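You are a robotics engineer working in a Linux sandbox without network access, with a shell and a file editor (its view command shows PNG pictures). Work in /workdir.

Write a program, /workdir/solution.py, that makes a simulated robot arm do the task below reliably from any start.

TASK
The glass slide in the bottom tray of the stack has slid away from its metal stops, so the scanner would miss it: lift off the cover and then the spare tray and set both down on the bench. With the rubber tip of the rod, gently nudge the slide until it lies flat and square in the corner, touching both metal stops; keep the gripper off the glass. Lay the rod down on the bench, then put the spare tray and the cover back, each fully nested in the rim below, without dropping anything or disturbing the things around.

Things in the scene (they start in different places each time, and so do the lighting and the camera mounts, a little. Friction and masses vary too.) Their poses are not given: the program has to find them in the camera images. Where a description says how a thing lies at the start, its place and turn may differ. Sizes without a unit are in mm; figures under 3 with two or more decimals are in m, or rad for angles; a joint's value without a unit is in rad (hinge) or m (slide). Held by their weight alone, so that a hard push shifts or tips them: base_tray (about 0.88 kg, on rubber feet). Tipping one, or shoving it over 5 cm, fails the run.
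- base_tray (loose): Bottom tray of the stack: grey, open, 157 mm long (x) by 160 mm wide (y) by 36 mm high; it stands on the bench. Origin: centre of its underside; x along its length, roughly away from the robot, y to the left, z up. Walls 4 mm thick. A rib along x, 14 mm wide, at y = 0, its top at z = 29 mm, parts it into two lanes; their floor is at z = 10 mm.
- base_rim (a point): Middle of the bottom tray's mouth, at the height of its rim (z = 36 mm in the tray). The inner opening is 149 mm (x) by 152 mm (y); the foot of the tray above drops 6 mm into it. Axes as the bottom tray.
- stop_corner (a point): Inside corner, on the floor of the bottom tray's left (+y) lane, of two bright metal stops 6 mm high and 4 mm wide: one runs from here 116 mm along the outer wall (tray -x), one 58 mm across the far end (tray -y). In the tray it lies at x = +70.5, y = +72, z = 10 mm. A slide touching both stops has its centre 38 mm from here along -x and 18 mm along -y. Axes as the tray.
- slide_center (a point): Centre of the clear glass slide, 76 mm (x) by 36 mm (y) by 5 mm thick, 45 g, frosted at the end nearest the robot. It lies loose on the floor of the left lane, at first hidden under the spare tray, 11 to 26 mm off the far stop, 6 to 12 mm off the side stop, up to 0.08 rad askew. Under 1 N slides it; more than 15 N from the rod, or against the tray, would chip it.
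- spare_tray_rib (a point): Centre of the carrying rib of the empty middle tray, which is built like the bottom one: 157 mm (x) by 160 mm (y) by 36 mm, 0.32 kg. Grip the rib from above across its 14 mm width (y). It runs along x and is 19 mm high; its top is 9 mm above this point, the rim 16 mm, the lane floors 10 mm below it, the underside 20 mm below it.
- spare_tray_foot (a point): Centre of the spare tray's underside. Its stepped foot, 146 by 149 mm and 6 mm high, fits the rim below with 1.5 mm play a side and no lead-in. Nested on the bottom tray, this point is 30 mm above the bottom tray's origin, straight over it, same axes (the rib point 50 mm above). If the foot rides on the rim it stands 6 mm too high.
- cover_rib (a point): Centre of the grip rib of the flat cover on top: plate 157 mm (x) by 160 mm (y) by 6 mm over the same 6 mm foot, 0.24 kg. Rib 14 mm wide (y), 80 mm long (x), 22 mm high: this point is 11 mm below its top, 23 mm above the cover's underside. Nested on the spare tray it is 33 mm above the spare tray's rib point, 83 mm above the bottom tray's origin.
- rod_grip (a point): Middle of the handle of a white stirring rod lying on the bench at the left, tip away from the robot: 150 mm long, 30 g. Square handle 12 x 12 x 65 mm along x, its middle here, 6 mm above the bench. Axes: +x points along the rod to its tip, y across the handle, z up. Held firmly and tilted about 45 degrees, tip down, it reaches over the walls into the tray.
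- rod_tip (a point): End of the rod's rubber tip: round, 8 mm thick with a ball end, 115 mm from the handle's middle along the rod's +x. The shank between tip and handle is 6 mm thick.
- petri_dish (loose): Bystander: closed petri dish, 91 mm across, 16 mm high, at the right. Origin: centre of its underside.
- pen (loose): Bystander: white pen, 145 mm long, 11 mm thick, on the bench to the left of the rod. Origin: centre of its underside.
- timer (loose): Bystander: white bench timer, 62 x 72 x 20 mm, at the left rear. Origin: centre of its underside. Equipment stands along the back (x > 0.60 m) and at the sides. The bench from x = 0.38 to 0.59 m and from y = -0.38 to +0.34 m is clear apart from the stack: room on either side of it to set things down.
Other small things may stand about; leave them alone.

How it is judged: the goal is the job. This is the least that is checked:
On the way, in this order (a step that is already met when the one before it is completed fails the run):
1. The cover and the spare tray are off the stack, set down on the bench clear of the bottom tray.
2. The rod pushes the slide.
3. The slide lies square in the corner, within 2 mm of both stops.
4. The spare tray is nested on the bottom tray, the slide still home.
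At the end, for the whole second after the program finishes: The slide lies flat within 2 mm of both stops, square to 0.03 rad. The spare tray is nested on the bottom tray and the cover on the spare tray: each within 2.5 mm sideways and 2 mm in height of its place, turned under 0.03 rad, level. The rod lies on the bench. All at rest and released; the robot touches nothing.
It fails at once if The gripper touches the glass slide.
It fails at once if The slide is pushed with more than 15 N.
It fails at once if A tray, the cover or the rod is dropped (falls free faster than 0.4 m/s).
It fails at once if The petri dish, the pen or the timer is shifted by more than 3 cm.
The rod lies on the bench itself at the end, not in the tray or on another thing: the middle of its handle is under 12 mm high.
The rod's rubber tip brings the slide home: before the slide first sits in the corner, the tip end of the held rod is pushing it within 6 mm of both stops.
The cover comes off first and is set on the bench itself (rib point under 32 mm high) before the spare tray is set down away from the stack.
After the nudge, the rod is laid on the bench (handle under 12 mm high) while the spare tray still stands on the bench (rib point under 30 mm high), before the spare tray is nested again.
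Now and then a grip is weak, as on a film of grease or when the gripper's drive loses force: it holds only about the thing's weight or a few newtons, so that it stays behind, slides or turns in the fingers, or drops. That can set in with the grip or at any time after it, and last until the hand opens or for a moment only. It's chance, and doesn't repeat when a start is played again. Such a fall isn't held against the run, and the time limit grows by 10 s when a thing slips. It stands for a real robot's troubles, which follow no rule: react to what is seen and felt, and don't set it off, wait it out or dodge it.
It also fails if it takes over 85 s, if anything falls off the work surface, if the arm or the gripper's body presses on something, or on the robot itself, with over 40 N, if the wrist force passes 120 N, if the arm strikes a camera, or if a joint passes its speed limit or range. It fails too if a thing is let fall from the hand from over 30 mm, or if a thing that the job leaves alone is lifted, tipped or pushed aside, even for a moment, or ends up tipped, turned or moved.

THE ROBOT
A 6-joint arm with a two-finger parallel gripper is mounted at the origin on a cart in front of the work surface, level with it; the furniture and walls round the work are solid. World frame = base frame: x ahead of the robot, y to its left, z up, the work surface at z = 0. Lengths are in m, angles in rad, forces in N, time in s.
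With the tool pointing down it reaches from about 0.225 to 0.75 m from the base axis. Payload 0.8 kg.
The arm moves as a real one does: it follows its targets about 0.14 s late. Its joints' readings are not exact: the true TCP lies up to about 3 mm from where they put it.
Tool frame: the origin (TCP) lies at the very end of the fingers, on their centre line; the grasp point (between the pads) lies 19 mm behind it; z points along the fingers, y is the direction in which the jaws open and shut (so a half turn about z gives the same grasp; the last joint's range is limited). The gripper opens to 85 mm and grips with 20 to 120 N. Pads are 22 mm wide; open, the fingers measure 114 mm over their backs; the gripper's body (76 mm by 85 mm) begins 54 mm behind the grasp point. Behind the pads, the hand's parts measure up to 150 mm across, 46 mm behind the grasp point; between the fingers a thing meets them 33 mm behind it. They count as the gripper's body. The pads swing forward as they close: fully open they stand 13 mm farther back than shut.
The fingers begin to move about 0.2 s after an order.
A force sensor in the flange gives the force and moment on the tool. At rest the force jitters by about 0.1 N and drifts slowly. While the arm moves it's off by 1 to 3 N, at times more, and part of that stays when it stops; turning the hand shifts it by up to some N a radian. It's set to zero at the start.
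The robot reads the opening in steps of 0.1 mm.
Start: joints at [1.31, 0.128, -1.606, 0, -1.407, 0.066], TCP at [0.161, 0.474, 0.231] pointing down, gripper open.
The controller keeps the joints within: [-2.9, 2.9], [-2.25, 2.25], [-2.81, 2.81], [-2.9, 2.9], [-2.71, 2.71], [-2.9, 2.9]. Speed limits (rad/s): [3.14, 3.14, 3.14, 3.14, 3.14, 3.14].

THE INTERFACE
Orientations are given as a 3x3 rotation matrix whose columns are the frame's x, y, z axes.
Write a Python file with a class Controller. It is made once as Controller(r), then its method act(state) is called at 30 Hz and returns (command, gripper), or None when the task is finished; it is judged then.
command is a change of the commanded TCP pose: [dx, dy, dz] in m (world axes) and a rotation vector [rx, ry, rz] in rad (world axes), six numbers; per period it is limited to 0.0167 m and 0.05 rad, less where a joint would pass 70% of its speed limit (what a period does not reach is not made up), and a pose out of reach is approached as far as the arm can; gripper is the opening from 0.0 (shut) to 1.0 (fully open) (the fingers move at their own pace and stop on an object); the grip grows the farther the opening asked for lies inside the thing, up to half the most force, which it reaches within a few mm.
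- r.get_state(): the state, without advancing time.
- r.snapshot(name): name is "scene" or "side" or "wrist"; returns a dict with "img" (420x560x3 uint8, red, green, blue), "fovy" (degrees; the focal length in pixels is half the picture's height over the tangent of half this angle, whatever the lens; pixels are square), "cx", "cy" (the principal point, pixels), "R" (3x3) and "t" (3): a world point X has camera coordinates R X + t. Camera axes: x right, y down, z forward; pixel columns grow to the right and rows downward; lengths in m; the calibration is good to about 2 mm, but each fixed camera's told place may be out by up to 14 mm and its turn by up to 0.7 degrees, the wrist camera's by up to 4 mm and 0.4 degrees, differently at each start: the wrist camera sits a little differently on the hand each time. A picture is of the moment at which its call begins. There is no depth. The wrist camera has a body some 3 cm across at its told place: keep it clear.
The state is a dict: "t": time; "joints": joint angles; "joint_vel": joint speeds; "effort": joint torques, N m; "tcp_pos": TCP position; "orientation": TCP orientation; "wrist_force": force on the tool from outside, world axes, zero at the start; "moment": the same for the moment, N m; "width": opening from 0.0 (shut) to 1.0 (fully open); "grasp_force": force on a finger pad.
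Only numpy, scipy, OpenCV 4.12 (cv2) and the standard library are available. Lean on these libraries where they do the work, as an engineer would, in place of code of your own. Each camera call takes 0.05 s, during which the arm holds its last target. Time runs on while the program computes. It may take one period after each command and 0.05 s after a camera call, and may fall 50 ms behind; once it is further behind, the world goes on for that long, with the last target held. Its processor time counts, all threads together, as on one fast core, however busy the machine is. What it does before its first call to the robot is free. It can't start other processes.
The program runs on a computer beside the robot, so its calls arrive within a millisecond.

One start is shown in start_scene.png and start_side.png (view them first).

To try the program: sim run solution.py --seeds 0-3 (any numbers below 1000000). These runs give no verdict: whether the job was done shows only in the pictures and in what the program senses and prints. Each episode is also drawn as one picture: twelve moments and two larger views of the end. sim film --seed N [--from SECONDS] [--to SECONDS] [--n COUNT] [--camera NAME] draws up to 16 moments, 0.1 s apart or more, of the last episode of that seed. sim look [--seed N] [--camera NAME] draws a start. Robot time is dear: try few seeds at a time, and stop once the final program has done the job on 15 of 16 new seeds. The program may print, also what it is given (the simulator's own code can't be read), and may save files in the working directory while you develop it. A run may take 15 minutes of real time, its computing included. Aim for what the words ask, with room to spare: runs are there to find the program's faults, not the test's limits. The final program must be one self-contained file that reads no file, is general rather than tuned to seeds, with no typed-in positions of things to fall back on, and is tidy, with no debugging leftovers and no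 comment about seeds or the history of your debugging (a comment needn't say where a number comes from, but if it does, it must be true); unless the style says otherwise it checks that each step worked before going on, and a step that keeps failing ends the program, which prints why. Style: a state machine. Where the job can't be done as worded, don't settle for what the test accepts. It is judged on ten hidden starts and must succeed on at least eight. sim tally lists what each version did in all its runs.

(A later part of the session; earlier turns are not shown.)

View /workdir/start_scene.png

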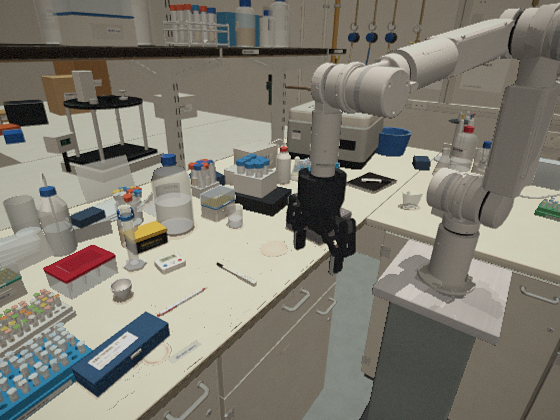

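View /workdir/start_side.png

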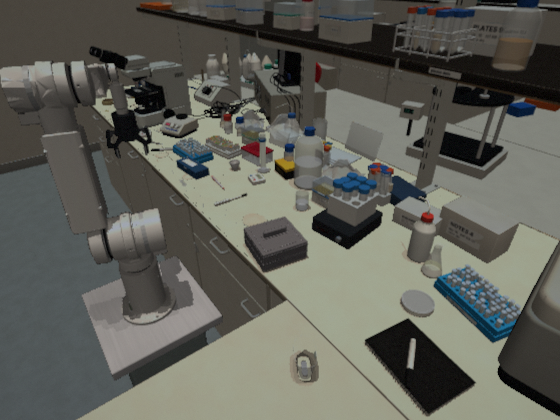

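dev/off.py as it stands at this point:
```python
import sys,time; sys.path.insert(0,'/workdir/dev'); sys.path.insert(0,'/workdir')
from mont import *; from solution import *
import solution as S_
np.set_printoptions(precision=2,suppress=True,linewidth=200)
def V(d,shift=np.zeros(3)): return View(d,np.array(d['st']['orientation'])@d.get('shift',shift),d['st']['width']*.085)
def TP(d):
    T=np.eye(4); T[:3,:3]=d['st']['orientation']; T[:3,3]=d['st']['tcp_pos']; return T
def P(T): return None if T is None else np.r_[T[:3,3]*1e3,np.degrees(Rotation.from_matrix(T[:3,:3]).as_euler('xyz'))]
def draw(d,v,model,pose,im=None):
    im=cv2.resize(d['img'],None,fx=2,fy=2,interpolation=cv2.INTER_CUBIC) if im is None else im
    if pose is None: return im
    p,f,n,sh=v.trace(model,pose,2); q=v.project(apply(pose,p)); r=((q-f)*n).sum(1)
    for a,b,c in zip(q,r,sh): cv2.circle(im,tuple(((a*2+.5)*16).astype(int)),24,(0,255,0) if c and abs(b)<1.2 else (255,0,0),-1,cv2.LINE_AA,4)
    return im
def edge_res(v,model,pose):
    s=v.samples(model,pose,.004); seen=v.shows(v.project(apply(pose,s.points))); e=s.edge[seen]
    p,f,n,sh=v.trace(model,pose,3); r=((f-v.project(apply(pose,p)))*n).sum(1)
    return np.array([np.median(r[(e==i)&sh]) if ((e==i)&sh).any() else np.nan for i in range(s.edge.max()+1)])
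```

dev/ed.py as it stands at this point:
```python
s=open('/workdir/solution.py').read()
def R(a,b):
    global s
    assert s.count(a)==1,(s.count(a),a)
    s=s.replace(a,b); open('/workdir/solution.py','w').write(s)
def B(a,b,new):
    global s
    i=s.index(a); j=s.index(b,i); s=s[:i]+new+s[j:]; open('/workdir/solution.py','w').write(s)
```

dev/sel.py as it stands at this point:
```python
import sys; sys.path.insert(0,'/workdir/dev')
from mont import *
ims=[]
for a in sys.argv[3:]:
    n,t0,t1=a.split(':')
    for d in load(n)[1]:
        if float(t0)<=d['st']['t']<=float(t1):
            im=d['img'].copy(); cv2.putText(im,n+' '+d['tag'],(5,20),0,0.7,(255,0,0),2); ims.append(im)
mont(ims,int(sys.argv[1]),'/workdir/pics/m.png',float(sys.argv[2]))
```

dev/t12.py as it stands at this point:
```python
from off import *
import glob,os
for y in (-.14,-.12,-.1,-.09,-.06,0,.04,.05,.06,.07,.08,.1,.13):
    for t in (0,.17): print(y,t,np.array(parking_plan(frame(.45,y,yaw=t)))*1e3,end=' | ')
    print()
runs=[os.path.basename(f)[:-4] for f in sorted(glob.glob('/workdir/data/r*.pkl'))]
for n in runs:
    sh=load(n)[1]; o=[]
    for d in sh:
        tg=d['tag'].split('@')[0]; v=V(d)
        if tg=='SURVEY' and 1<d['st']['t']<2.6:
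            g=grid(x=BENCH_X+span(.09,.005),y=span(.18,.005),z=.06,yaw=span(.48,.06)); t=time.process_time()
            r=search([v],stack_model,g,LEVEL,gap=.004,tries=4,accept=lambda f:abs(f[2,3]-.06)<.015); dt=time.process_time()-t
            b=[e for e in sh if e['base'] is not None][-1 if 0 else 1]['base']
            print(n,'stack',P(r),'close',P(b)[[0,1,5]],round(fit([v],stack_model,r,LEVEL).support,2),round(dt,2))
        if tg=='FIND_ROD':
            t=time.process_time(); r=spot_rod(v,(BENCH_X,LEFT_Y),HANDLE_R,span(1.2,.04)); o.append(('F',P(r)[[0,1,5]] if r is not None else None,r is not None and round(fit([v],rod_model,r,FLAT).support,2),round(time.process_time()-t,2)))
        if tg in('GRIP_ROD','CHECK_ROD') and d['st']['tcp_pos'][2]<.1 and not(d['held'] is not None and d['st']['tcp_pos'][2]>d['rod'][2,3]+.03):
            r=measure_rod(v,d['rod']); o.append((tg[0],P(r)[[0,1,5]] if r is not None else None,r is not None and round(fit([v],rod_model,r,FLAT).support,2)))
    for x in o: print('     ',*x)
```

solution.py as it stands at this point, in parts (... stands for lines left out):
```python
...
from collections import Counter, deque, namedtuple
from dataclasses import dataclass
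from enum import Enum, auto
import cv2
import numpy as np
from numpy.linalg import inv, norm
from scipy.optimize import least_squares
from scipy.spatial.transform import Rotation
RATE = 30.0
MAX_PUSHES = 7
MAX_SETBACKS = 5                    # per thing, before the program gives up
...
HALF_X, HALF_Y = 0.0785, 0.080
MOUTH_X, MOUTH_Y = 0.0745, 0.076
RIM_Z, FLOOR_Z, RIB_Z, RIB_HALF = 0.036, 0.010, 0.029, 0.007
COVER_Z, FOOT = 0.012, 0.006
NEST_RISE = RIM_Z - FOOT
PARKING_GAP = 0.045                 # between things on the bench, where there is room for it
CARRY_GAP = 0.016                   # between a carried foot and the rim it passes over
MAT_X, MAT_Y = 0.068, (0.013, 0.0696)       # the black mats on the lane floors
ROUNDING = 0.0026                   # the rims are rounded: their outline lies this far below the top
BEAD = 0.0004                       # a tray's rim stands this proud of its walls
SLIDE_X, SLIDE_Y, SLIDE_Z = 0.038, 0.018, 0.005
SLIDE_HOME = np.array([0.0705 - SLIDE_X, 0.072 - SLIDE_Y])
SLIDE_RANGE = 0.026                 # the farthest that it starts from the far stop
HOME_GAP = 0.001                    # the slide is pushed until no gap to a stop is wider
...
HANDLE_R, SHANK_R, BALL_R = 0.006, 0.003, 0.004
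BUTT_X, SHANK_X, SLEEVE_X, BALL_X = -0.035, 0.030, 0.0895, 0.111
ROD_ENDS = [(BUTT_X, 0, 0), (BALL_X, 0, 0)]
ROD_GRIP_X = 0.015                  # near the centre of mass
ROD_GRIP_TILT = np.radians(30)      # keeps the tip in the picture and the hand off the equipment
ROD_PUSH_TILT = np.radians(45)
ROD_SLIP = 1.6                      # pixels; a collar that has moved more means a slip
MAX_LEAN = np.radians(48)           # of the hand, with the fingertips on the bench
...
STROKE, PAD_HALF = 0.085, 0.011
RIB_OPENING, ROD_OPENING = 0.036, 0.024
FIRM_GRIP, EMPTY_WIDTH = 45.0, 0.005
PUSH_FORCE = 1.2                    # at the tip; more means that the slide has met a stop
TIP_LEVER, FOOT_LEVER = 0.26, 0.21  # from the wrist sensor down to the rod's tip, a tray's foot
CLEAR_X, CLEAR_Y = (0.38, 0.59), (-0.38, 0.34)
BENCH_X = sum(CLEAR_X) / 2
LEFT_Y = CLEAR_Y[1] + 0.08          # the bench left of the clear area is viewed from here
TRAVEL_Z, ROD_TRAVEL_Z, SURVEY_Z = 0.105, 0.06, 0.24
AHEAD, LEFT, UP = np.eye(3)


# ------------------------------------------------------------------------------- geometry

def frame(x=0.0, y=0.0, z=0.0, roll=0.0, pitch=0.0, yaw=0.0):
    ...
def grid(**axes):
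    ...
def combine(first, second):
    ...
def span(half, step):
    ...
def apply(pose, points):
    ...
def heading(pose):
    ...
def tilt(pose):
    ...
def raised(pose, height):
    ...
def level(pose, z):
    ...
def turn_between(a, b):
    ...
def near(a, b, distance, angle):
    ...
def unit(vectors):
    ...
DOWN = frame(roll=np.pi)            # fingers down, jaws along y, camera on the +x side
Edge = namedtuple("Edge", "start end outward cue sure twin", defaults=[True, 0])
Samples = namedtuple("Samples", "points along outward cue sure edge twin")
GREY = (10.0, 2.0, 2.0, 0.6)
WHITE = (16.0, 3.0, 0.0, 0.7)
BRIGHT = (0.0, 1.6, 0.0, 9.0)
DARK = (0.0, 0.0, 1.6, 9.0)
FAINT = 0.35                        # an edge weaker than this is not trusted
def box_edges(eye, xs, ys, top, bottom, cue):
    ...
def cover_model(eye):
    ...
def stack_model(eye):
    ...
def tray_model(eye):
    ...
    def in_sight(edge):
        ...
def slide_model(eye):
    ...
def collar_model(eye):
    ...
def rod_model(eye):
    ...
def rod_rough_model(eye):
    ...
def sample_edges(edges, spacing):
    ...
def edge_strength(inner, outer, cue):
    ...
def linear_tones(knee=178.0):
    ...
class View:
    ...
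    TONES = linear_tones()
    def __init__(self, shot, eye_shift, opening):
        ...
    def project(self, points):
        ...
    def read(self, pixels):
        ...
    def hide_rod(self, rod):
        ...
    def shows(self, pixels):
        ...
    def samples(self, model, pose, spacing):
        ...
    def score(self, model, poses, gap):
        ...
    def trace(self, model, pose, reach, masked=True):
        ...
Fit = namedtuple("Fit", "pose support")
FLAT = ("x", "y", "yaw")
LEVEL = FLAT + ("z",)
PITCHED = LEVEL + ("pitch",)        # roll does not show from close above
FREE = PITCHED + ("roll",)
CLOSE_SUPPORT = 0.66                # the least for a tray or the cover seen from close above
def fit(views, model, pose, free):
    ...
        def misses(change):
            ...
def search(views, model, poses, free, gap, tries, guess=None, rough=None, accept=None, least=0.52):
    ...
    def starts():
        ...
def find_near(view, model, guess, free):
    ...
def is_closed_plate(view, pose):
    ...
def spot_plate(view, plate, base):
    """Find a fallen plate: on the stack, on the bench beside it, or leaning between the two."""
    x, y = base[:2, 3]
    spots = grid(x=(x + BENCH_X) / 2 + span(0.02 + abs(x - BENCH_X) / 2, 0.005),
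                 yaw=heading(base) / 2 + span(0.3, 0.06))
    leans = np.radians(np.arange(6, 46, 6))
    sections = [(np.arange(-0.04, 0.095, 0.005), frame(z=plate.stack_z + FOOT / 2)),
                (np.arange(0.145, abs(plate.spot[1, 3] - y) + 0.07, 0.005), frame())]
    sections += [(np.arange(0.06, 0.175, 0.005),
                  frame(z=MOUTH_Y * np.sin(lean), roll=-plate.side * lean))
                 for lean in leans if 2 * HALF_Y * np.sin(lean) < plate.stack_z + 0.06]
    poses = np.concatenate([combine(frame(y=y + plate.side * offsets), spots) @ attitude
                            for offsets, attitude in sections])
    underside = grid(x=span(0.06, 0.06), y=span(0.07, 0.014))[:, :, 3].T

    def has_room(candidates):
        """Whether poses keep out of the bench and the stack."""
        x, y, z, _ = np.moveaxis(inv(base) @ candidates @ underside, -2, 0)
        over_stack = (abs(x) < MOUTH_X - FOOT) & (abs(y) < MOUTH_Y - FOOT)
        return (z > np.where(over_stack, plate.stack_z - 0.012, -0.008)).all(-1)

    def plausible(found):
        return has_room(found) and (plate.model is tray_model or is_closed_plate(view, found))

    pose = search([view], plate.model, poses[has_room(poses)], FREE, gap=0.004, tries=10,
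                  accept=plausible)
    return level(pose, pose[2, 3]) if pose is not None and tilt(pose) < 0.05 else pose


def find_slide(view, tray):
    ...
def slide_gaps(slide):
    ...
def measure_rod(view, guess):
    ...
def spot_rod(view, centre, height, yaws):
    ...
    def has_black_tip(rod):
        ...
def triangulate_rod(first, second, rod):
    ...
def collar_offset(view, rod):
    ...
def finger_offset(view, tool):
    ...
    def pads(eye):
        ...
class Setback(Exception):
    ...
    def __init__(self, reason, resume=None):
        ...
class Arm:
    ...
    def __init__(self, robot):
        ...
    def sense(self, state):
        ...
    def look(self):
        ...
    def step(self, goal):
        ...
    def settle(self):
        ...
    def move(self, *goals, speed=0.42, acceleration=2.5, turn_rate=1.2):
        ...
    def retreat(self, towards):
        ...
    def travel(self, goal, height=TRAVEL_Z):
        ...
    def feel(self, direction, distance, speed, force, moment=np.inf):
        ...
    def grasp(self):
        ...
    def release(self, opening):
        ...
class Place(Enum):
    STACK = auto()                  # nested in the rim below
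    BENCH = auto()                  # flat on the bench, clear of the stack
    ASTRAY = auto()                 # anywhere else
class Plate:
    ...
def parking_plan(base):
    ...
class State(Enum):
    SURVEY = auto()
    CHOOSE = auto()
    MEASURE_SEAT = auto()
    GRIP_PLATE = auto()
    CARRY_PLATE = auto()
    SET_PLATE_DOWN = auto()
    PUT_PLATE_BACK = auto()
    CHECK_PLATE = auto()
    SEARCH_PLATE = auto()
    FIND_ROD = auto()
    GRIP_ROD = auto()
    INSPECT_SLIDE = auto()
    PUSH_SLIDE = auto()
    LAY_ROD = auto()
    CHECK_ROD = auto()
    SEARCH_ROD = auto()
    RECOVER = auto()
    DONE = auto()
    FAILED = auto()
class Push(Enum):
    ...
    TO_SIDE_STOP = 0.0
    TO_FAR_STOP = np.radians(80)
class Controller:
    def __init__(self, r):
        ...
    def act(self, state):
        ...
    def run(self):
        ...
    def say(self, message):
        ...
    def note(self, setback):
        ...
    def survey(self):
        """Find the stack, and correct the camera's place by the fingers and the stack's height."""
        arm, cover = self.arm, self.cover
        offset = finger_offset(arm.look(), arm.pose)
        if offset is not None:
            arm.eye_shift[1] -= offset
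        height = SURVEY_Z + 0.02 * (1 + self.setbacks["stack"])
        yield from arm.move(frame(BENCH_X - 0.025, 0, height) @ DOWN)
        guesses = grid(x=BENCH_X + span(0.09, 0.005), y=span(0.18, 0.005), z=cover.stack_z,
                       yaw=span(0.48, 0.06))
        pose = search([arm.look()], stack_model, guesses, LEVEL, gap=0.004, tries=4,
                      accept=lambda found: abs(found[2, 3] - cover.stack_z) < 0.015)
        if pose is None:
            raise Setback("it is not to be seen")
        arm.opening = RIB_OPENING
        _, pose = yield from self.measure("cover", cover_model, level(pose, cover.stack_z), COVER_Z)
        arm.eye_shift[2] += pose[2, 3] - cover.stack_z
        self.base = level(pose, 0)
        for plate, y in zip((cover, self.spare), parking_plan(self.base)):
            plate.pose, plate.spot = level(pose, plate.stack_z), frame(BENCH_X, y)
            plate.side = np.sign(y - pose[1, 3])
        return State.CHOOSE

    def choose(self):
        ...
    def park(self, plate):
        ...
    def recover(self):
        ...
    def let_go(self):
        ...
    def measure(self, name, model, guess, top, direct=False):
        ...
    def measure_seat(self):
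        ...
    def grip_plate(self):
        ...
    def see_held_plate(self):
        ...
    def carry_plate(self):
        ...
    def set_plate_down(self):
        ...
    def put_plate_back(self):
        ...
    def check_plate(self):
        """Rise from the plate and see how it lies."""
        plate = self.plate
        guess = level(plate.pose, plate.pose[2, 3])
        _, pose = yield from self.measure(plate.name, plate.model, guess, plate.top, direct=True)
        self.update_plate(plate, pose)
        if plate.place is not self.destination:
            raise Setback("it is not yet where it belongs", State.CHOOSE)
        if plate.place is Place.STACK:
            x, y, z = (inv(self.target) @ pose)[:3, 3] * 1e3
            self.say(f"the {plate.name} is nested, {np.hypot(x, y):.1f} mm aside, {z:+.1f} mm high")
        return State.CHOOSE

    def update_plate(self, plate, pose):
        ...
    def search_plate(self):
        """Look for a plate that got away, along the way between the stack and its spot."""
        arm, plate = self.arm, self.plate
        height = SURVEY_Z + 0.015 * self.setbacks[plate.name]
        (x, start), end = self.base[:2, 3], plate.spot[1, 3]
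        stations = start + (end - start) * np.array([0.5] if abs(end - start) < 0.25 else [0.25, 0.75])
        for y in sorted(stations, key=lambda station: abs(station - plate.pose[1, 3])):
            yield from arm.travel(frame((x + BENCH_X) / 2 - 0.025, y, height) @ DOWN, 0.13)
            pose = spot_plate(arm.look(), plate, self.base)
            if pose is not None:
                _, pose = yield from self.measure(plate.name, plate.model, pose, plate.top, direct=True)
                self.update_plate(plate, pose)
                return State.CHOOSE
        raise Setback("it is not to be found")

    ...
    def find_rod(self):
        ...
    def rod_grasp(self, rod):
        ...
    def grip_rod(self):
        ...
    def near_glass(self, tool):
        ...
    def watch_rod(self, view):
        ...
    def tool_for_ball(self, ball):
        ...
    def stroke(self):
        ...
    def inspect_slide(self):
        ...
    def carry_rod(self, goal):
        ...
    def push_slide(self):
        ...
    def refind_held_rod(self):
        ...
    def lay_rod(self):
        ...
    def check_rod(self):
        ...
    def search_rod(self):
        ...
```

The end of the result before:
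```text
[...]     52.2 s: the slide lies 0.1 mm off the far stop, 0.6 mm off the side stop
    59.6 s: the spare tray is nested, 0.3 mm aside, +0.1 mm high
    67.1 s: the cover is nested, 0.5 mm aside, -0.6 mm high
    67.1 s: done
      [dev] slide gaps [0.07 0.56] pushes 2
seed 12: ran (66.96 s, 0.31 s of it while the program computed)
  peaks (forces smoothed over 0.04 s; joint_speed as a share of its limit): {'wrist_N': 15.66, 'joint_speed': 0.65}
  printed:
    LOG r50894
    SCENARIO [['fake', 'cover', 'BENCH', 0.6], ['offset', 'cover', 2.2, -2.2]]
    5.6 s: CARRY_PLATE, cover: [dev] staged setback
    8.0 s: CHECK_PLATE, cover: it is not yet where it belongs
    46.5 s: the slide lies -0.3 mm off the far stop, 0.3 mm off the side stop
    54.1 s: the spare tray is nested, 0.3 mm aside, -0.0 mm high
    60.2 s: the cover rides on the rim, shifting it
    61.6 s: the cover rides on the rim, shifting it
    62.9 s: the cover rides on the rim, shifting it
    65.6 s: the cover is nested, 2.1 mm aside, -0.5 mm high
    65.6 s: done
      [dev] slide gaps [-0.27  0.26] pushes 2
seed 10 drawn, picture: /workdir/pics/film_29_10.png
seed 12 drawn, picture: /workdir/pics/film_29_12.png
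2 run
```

```bash
cd /workdir && awk 'length>104' solution.py; python3 -m pyflakes solution.py 2>/dev/null; md5sum solution.py; sim run solution.py --seeds 100-103
```

```text
d504e3319a5ef2a9e94dfadbd24b2e50  solution.py
seed 100: ran (63.79 s, 0.26 s of it while the program computed)
  peaks (forces smoothed over 0.04 s; joint_speed as a share of its limit): {'wrist_N': 14.79, 'joint_speed': 0.64}
  printed:
    23.3 s: GRIP_ROD, rod: it has moved in the fingers
    47.3 s: the slide lies -0.7 mm off the far stop, -0.0 mm off the side stop
    55.0 s: the spare tray is nested, 0.3 mm aside, -0.0 mm high
    62.4 s: the cover is nested, 0.4 mm aside, -0.6 mm high
    62.4 s: done
seed 101: ran (36.84 s, 0.31 s of it while the program computed)
  peaks (forces smoothed over 0.04 s; joint_speed as a share of its limit): {'wrist_N': 17.85, 'joint_speed': 0.34}
  printed:
    5.4 s: CARRY_PLATE, cover: it slipped out of the fingers
    14.6 s: CHECK_PLATE, cover: it is not yet where it belongs
    19.8 s: CHECK_PLATE, cover: it is not yet where it belongs
    25.0 s: CHECK_PLATE, cover: it is not yet where it belongs
    30.3 s: CHECK_PLATE, cover: it is not yet where it belongs
    35.5 s: CHECK_PLATE, cover: it is not yet where it belongs
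    35.5 s: giving up: the work on the cover keeps failing
seed 102: ran (57.34 s, 0.26 s of it while the program computed)
  peaks (forces smoothed over 0.04 s; joint_speed as a share of its limit): {'wrist_N': 19.41, 'joint_speed': 0.64}
  printed:
    40.9 s: the slide lies -0.6 mm off the far stop, 0.2 mm off the side stop
    48.5 s: the spare tray is nested, 0.4 mm aside, -0.0 mm high
    56.0 s: the cover is nested, 0.4 mm aside, -0.6 mm high
    56.0 s: done
seed 103: ran (57.13 s, 0.17 s of it while the program computed)
  peaks (forces smoothed over 0.04 s; joint_speed as a share of its limit): {'wrist_N': 21.42, 'joint_speed': 0.64}
  printed:
    40.7 s: the slide lies -0.5 mm off the far stop, 0.1 mm off the side stop
    48.3 s: the spare tray is nested, 0.4 mm aside, -0.0 mm high
    55.8 s: the cover is nested, 0.2 mm aside, -0.6 mm high
    55.8 s: done
seed 100 drawn, picture: /workdir/pics/film_33_100.png
seed 101 drawn, picture: /workdir/pics/film_33_101.png
seed 102 drawn, picture: /workdir/pics/film_33_102.png
seed 103 drawn, picture: /workdir/pics/film_33_103.png
4 run
```

View /workdir/pics/film_33_101.png

```bash
cd /workdir && sim film --seed 101 --from 3 --to 21 --n 16 --camera wrist
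```

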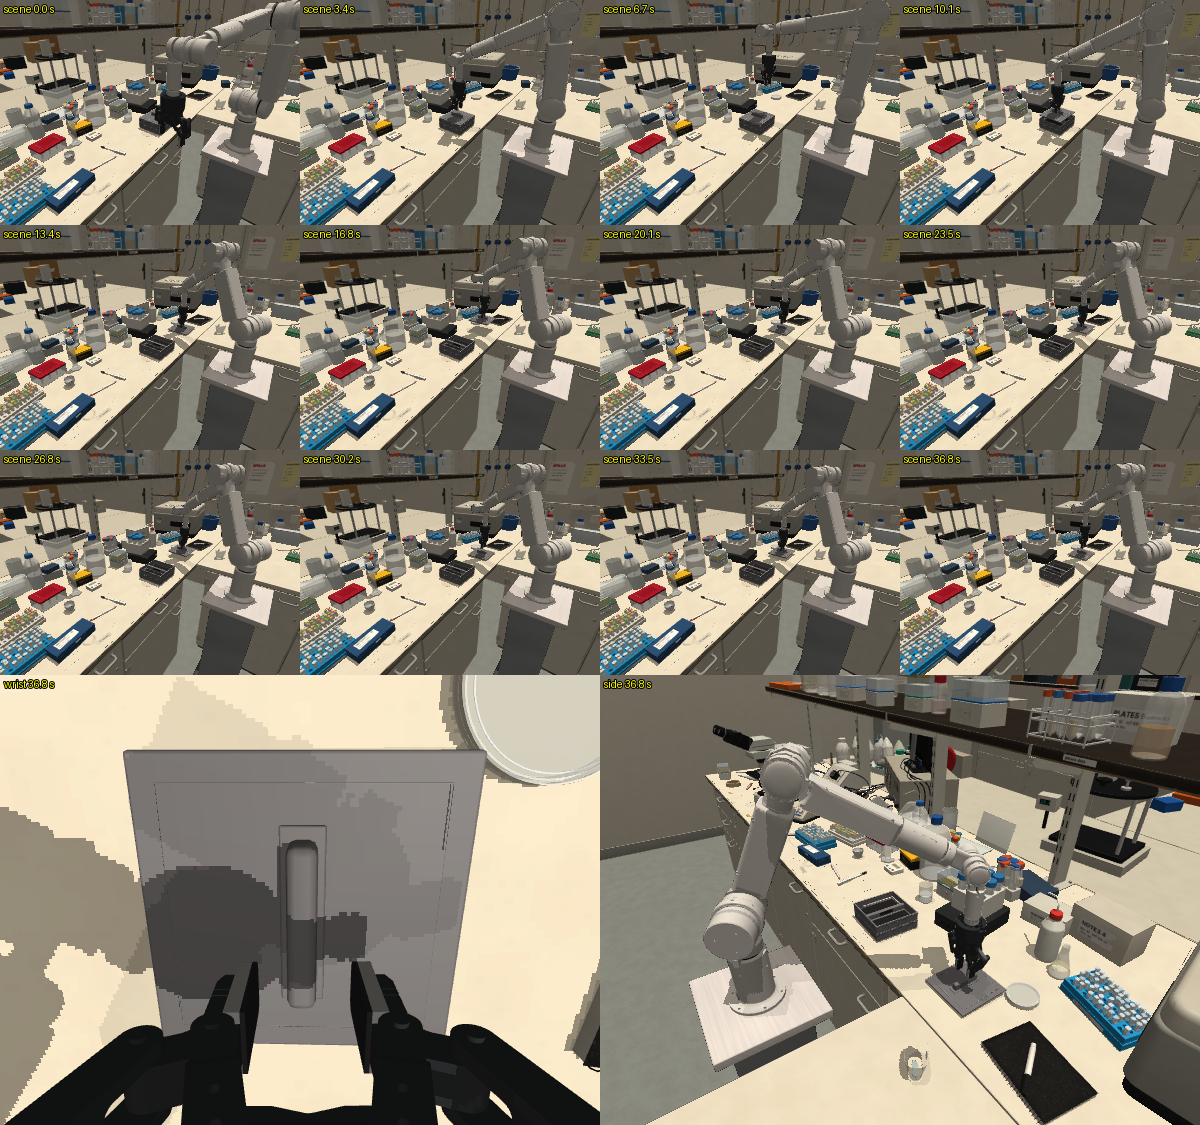

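```text
picture: /workdir/pics/part_0_101.png
```

```bash
cd /workdir && sim look --help; sim look --seed 101 --camera side; sim look --seed 101 --camera scene; ls data | head -40; python3 - <<'E'
import sys; sys.path.insert(0,'dev')
import pickle,glob
for f in sorted(glob.glob('data/*.pkl')):
    d=pickle.load(open(f,'rb'))
    try:
        sh=d[1] if isinstance(d,tuple) else d
        c=[(s.get('cam'),s.get('tag')) for s in sh if s.get('cam')!='wrist']
        if c: print(f,c)
    except Exception as e: print(f,e)
E
```

```text
usage: sim look [-h] [--seed SEED] [--camera CAMERA]

options:
  -h, --help       show this help message and exit
  --seed SEED
  --camera CAMERA
picture: /workdir/pics/look_4.png
picture: /workdir/pics/look_5.png
p1_0.pkl
p1_1.pkl
p1_2.pkl
p2_0.pkl
r10310.pkl
r11080.pkl
r14524.pkl
r16962.pkl
r17380.pkl
r19455.pkl
r24006.pkl
r26361.pkl
r34229.pkl
r36360.pkl
r37149.pkl
r39021.pkl
r39991.pkl
r42110.pkl
r48944.pkl
r50894.pkl
r54771.pkl
r55267.pkl
r55688.pkl
r57604.pkl
r63571.pkl
r65180.pkl
r8176.pkl
data/p1_0.pkl [('side', 's'), ('scene', 'sc')]
data/p1_1.pkl [('side', 's'), ('scene', 'sc')]
data/p1_2.pkl [('side', 's'), ('scene', 'sc')]
```

View /workdir/pics/look_4.png

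```bash
cd /workdir && python3 - <<'E'
import pickle,numpy as np,cv2
np.set_printoptions(precision=3,suppress=True)
print(cv2.imread('pics/look_4.png').shape)
for i in range(3):
    d=pickle.load(open(f'data/p1_{i}.pkl','rb')); sh=d[1] if isinstance(d,tuple) else d
    for s in sh:
        if s['cam']=='side': R=np.array(s['R']); print(-R.T@s['t'],R[2],s['fovy'],s['cx'],s['cy'])
E
```

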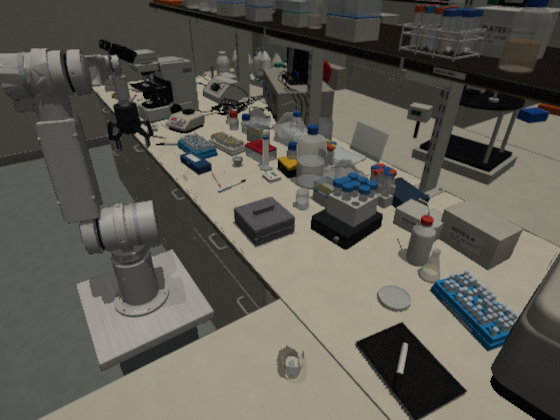

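```text
(420, 560, 3)
[-0.112 -0.823  0.805] [ 0.479  0.668 -0.569] 59.31398487494593 277.2556702035708 206.0050959447798
[-0.13  -0.827  0.781] [ 0.49   0.685 -0.539] 59.31398487494593 277.2556702035708 206.0050959447798
[-0.105 -0.823  0.801] [ 0.486  0.696 -0.529] 59.31398487494593 277.2556702035708 206.0050959447798
```

```bash
cd /workdir && mkdir -p data/looks && for s in 0 1 2 8 101 $(seq 200 234); do f=$(sim look --seed $s --camera side | awk '{print $2}'); mv $f data/looks/$s.png; done; ls data/looks | wc -l
cat > dev/dish.py <<'E'
import pickle,numpy as np,cv2,glob,os
d=pickle.load(open('/workdir/data/p1_0.pkl','rb')); sh=d[1] if isinstance(d,tuple) else d
ref=[s for s in sh if s['cam']=='side'][0]
f=210/np.tan(np.radians(ref['fovy'])/2); K=np.array([[f,0,ref['cx']],[0,f,ref['cy']],[0,0,1]]); R=np.array(ref['R']); t=np.array(ref['t'])
def Hz(z): return K@np.c_[R[:,0],R[:,1],R[:,2]*z+t]
sift=cv2.SIFT_create(contrastThreshold=0.01); g=lambda im: cv2.equalizeHist(cv2.cvtColor(im,cv2.COLOR_BGR2GRAY))
rim=cv2.imread('/workdir/data/looks/0.png'); m=np.zeros((420,560),np.uint8); m[200:,250:]=255
k0,d0=sift.detectAndCompute(g(rim),m)
# top view: u = -y, v = -x ; 1 px = 2 mm; y from 0.1..-0.6, x from .75...25
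T=np.array([[0,-.002,.75],[-.002,0,.1],[0,0,1]])
tiles=[]
for fn in sorted(glob.glob('/workdir/data/looks/*.png'),key=lambda s:int(os.path.basename(s)[:-4])):
    im=cv2.imread(fn); k,dd=sift.detectAndCompute(g(im),None)
    ms=[a for a,b in cv2.BFMatcher().knnMatch(d0,dd,k=2) if a.distance<.75*b.distance]
    H,inl=cv2.findHomography(np.float32([k0[a.queryIdx].pt for a in ms]),np.float32([k[a.trainIdx].pt for a in ms]),cv2.RANSAC,1.5)
    top=cv2.warpPerspective(im,H@Hz(.012)@T,(350,250),flags=cv2.WARP_INVERSE_MAP|cv2.INTER_CUBIC)
    top=np.clip(top*(200/np.percentile(top,90)),0,255).astype(np.uint8)[20:230,140:]
    P=lambda x,y:(int((.1-y)/.002)-140,int((.75-x)/.002)-20)
    cv2.rectangle(top,P(.59,.34),P(.38,-.38),(0,0,255),1); cv2.putText(top,os.path.basename(fn)[:-4],(2,12),0,.4,(255,0,0))
    tiles.append(top)
cv2.imwrite('/workdir/pics/m.png',np.vstack([np.hstack(tiles[i:i+8]) for i in range(0,40,8)]))
E
python3 dev/dish.py
```

```text
40
```

View /workdir/pics/m.png

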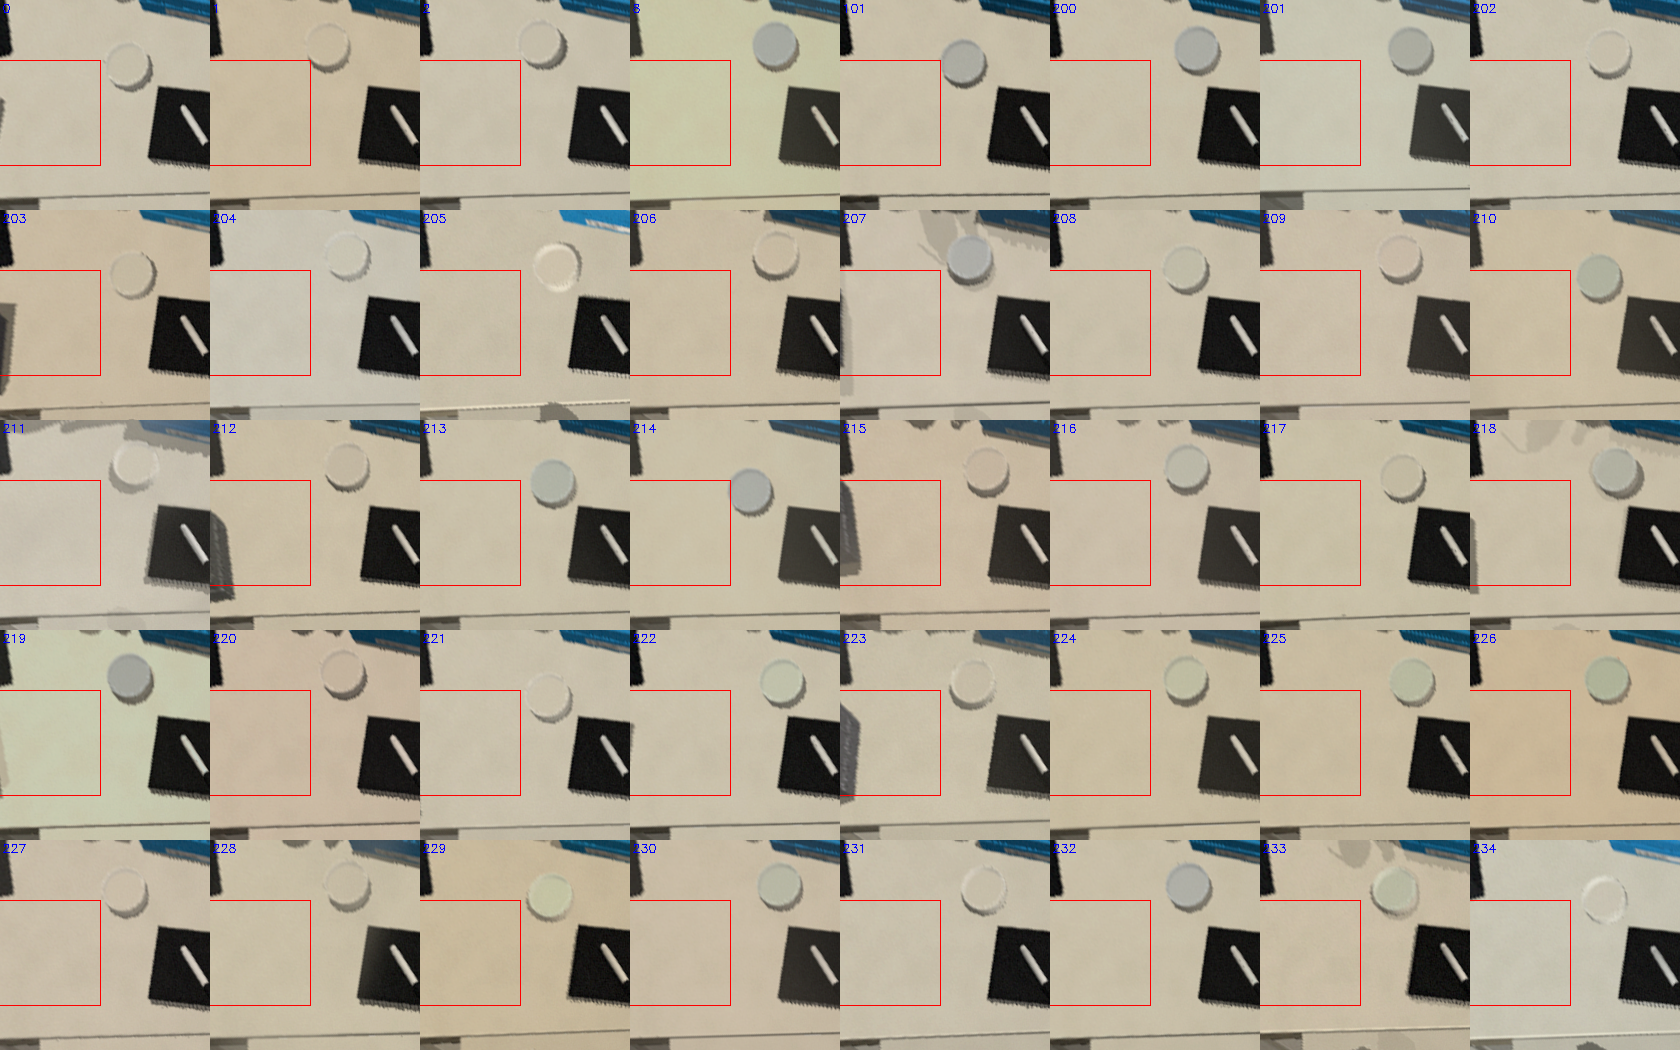

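View /workdir/pics/part_0_101.png

```bash
cd /workdir && python3 -c "
import cv2
im=cv2.imread('pics/film_33_101.png'); a=cv2.resize(im[675:875,400:600],None,fx=4,fy=4,interpolation=cv2.INTER_CUBIC); b=cv2.resize(im[930:1030,930:1050],(960,800),interpolation=cv2.INTER_CUBIC)
cv2.imwrite('pics/m.png',cv2.hconcat([a,b]))"
```

View /workdir/pics/m.png

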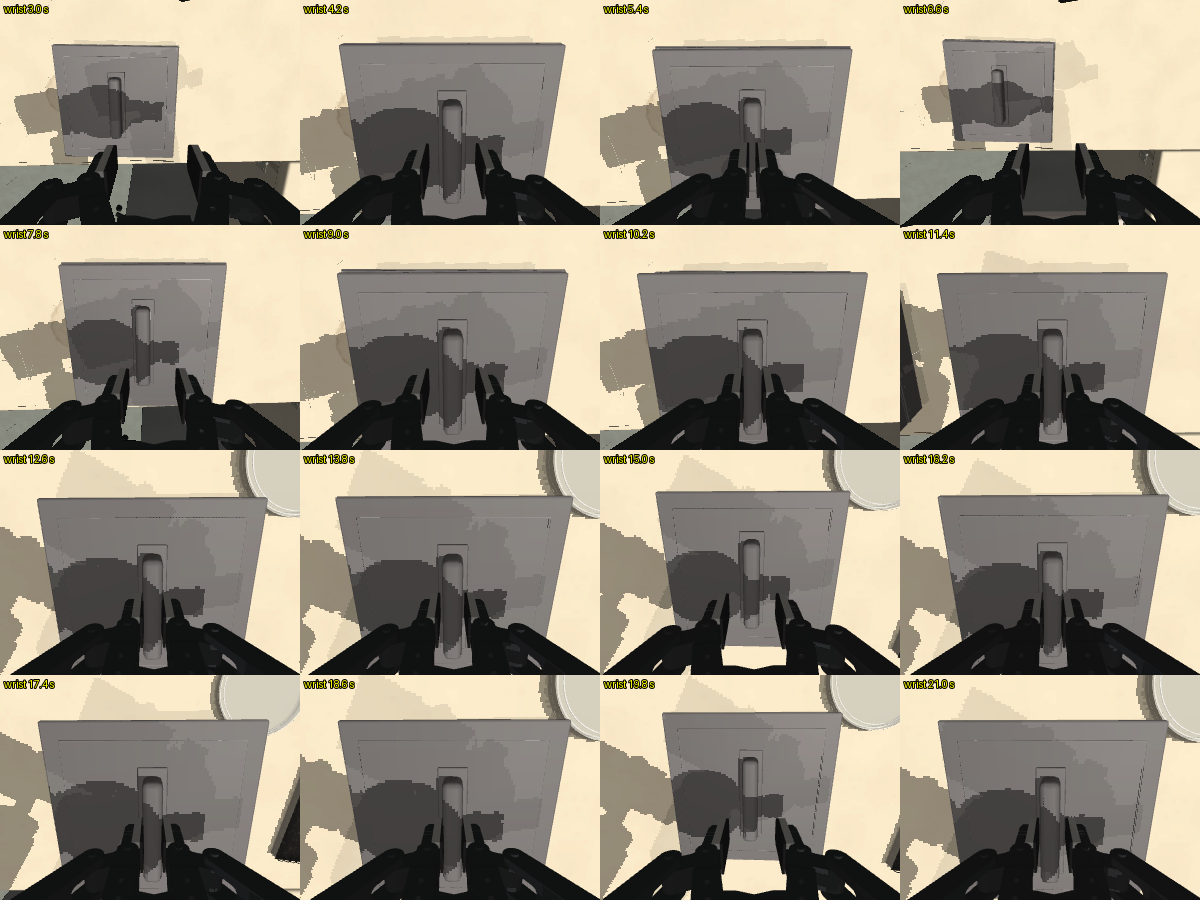

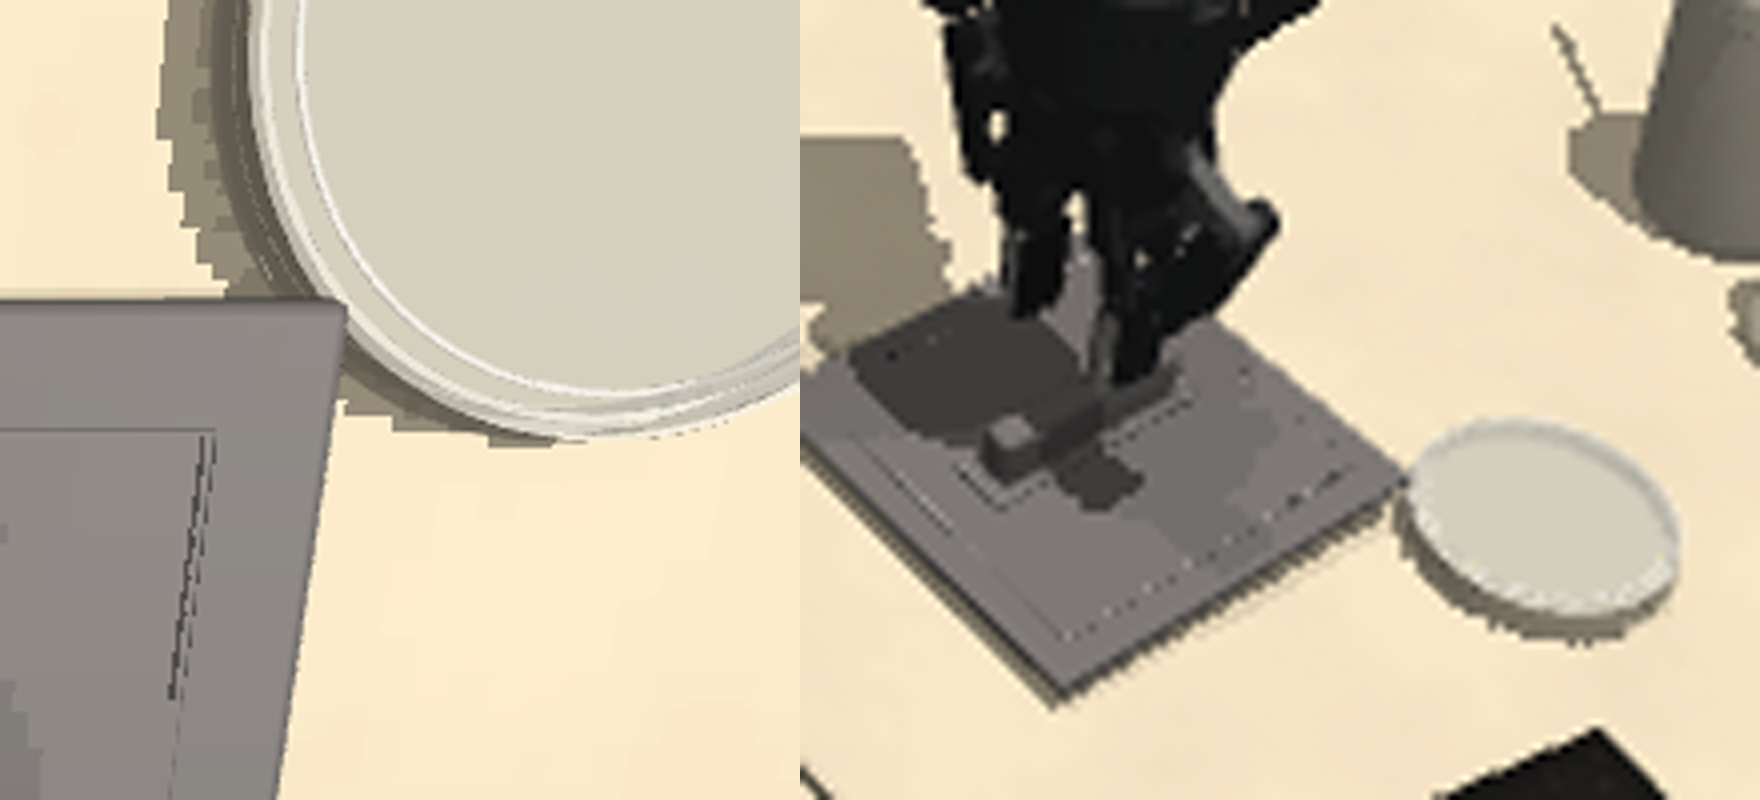

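```bash
cd /workdir/dev && cat > t14.py <<'E'
from off import *
T=np.array([[0,-.001,.72],[-.001,0,-.2],[0,0,1]])
tiles=[]
for d in load('r55688')[1]:
    if d['st']['tcp_pos'][1]<-.2:
        v=V(d); M=v.matrix; H=np.c_[M[:,0],M[:,1],M[:,2]*.016+M[:,3]]
        top=cv2.warpPerspective(d['img'][...,::-1].copy(),H@T,(350,420),flags=cv2.WARP_INVERSE_MAP|cv2.INTER_CUBIC)
        P_=lambda x,y:(int((-.2-y)/.001),int((.72-x)/.001))
        cv2.rectangle(top,P_(.59,.34),P_(.38,-.38),(0,0,255),1); cv2.circle(top,P_(.62,-.47),45,(255,0,0),1); cv2.putText(top,d['tag'],(2,12),0,.4,(255,0,0)); tiles.append(top)
cv2.imwrite('/workdir/pics/m.png',np.hstack(tiles))
E
python3 t14.py; sim tally | tail -4
```

View /workdir/pics/m.png

```text
version 9, dev/run.py: 2 runs, on seeds 8-9; peak wrist force 17 N, highest fall 0 mm, largest shift of a thing to be left alone 0 mm
version 10, dev/run.py: 2 runs, on seeds 10,12; peak wrist force 16 N, highest fall 0 mm, largest shift of a thing to be left alone 0 mm
version 11, solution.py: 4 runs, on seeds 100-103; peak wrist force 21 N, highest fall 0 mm, largest shift of a thing to be left alone 2 mm
The program as it stands hasn't run.
```

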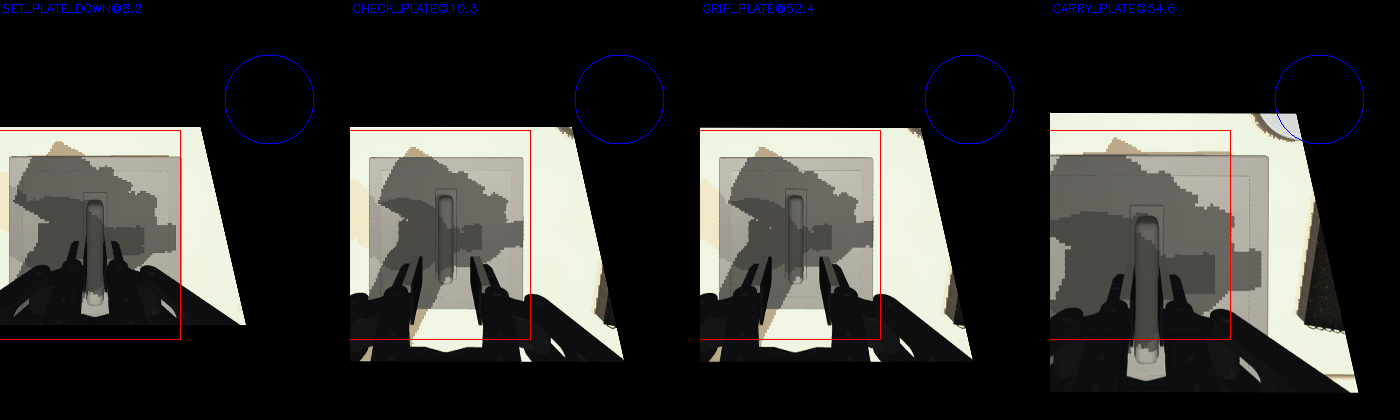

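```bash
cd /workdir/dev && md5sum ../solution.py; cat > t15.py <<'E'
from off import *
import glob,os
T=np.array([[0,-.0015,.72],[-.0015,0,.56],[0,0,1]])
tiles=[]; seen=set()
for f in sorted(glob.glob('/workdir/data/r*.pkl'),key=os.path.getmtime):
  for d in load(os.path.basename(f)[:-4])[1]:
    if d['tag'].startswith('FIND_ROD'):
        key=tuple(np.round(d['base'][:2,3],2))
        if key in seen: break
        seen.add(key)
        v=V(d); M=v.matrix; H=np.c_[M[:,0],M[:,1],M[:,2]*.01+M[:,3]]
        top=cv2.warpPerspective(d['img'][...,::-1].copy(),H@T,(280,280),flags=cv2.WARP_INVERSE_MAP|cv2.INTER_CUBIC)
        P_=lambda x,y:(int((.56-y)/.0015),int((.72-x)/.0015))
        cv2.rectangle(top,P_(.59,.34),P_(.38,-.38),(0,0,255),1); cv2.putText(top,str(P(d['base'])[[0,1,5]].round()),(2,12),0,.4,(255,0,0)); tiles.append(top); break
while len(tiles)%5: tiles.append(tiles[0]*0)
cv2.imwrite('/workdir/pics/m.png',np.vstack([np.hstack(tiles[i:i+5]) for i in range(0,len(tiles),5)]))
E
python3 t15.py
```

View /workdir/pics/m.png

```text
d504e3319a5ef2a9e94dfadbd24b2e50  ../solution.py
```

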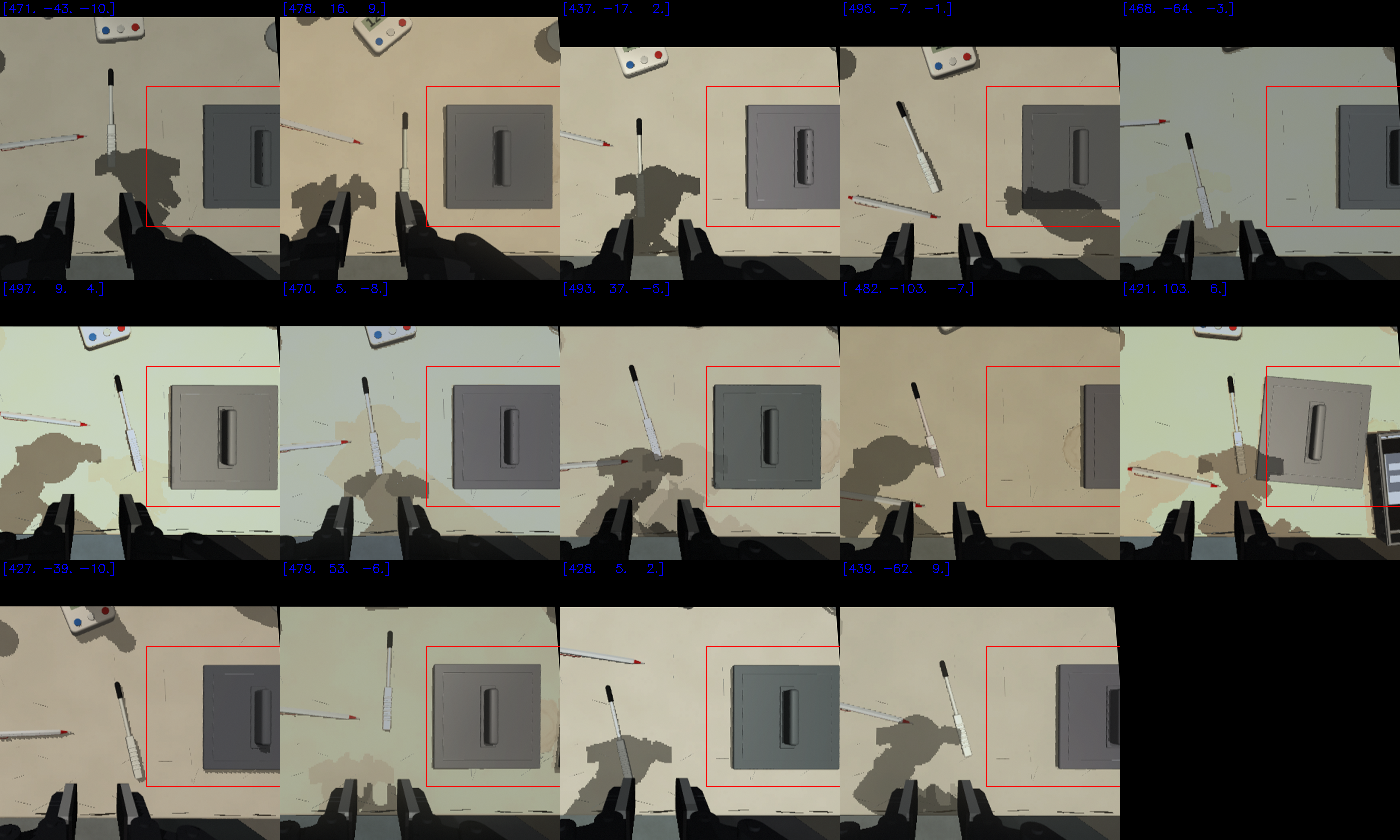

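```bash
cd /workdir/dev && cat > p21.py <<'E'
from ed import *
R('''LEFT_Y = CLEAR_Y[1] + 0.08 ''','''PARKING_X = 0.44                    # well to the front: the dish can reach into the far right corner
LEFT_Y = CLEAR_Y[1] + 0.08 ''')
R('''    x, y = base[:2, 3]
    spots = grid(x=(x + BENCH_X) / 2 + span(0.02 + abs(x - BENCH_X) / 2, 0.005),
''','''    (x, y), (spot_x, spot_y) = base[:2, 3], plate.spot[:2, 3]
    spots = grid(x=(x + spot_x) / 2 + span(0.02 + abs(x - spot_x) / 2, 0.005),
''')
R("abs(plate.spot[1, 3] - y) + 0.07","abs(spot_y - y) + 0.07")
R("frame(BENCH_X, y)","frame(PARKING_X, y)")
R('''        (x, start), end = self.base[:2, 3], plate.spot[1, 3]
''','''        x, start, end = (self.base + plate.spot)[0, 3] / 2, self.base[1, 3], plate.spot[1, 3]
''')
R("frame((x + BENCH_X) / 2 - 0.025, y, height)","frame(x - 0.025, y, height)")
R('''        if plate.place is not self.destination:
            raise''','''        if plate.place is Place.ASTRAY and near(pose, plate.spot, 0.015, 0.2):
            plate.spot = frame(x=-0.01) @ plate.spot        # it has come to rest on something
        if plate.place is not self.destination:
            raise''')
E
python3 p21.py; awk 'length>104' ../solution.py
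sed -e 's/Hz(.012)@T,(350,250)/Hz(.072)@T,(210,210)/' -e 's/^T=.*/T=np.array([[0,-.002,.68],[-.002,0,.2],[0,0,1]])/' -e 's/\[20:230,140:\]//' -e 's/P=lambda.*/P=lambda x,y:(int((.2-y)\/.002),int((.68-x)\/.002))/' -e 's/P(.59,.34),P(.38,-.38)/P(.54,.13),P(.38,-.03)/' dish.py > stk.py; python3 stk.py
```

View /workdir/pics/m.png

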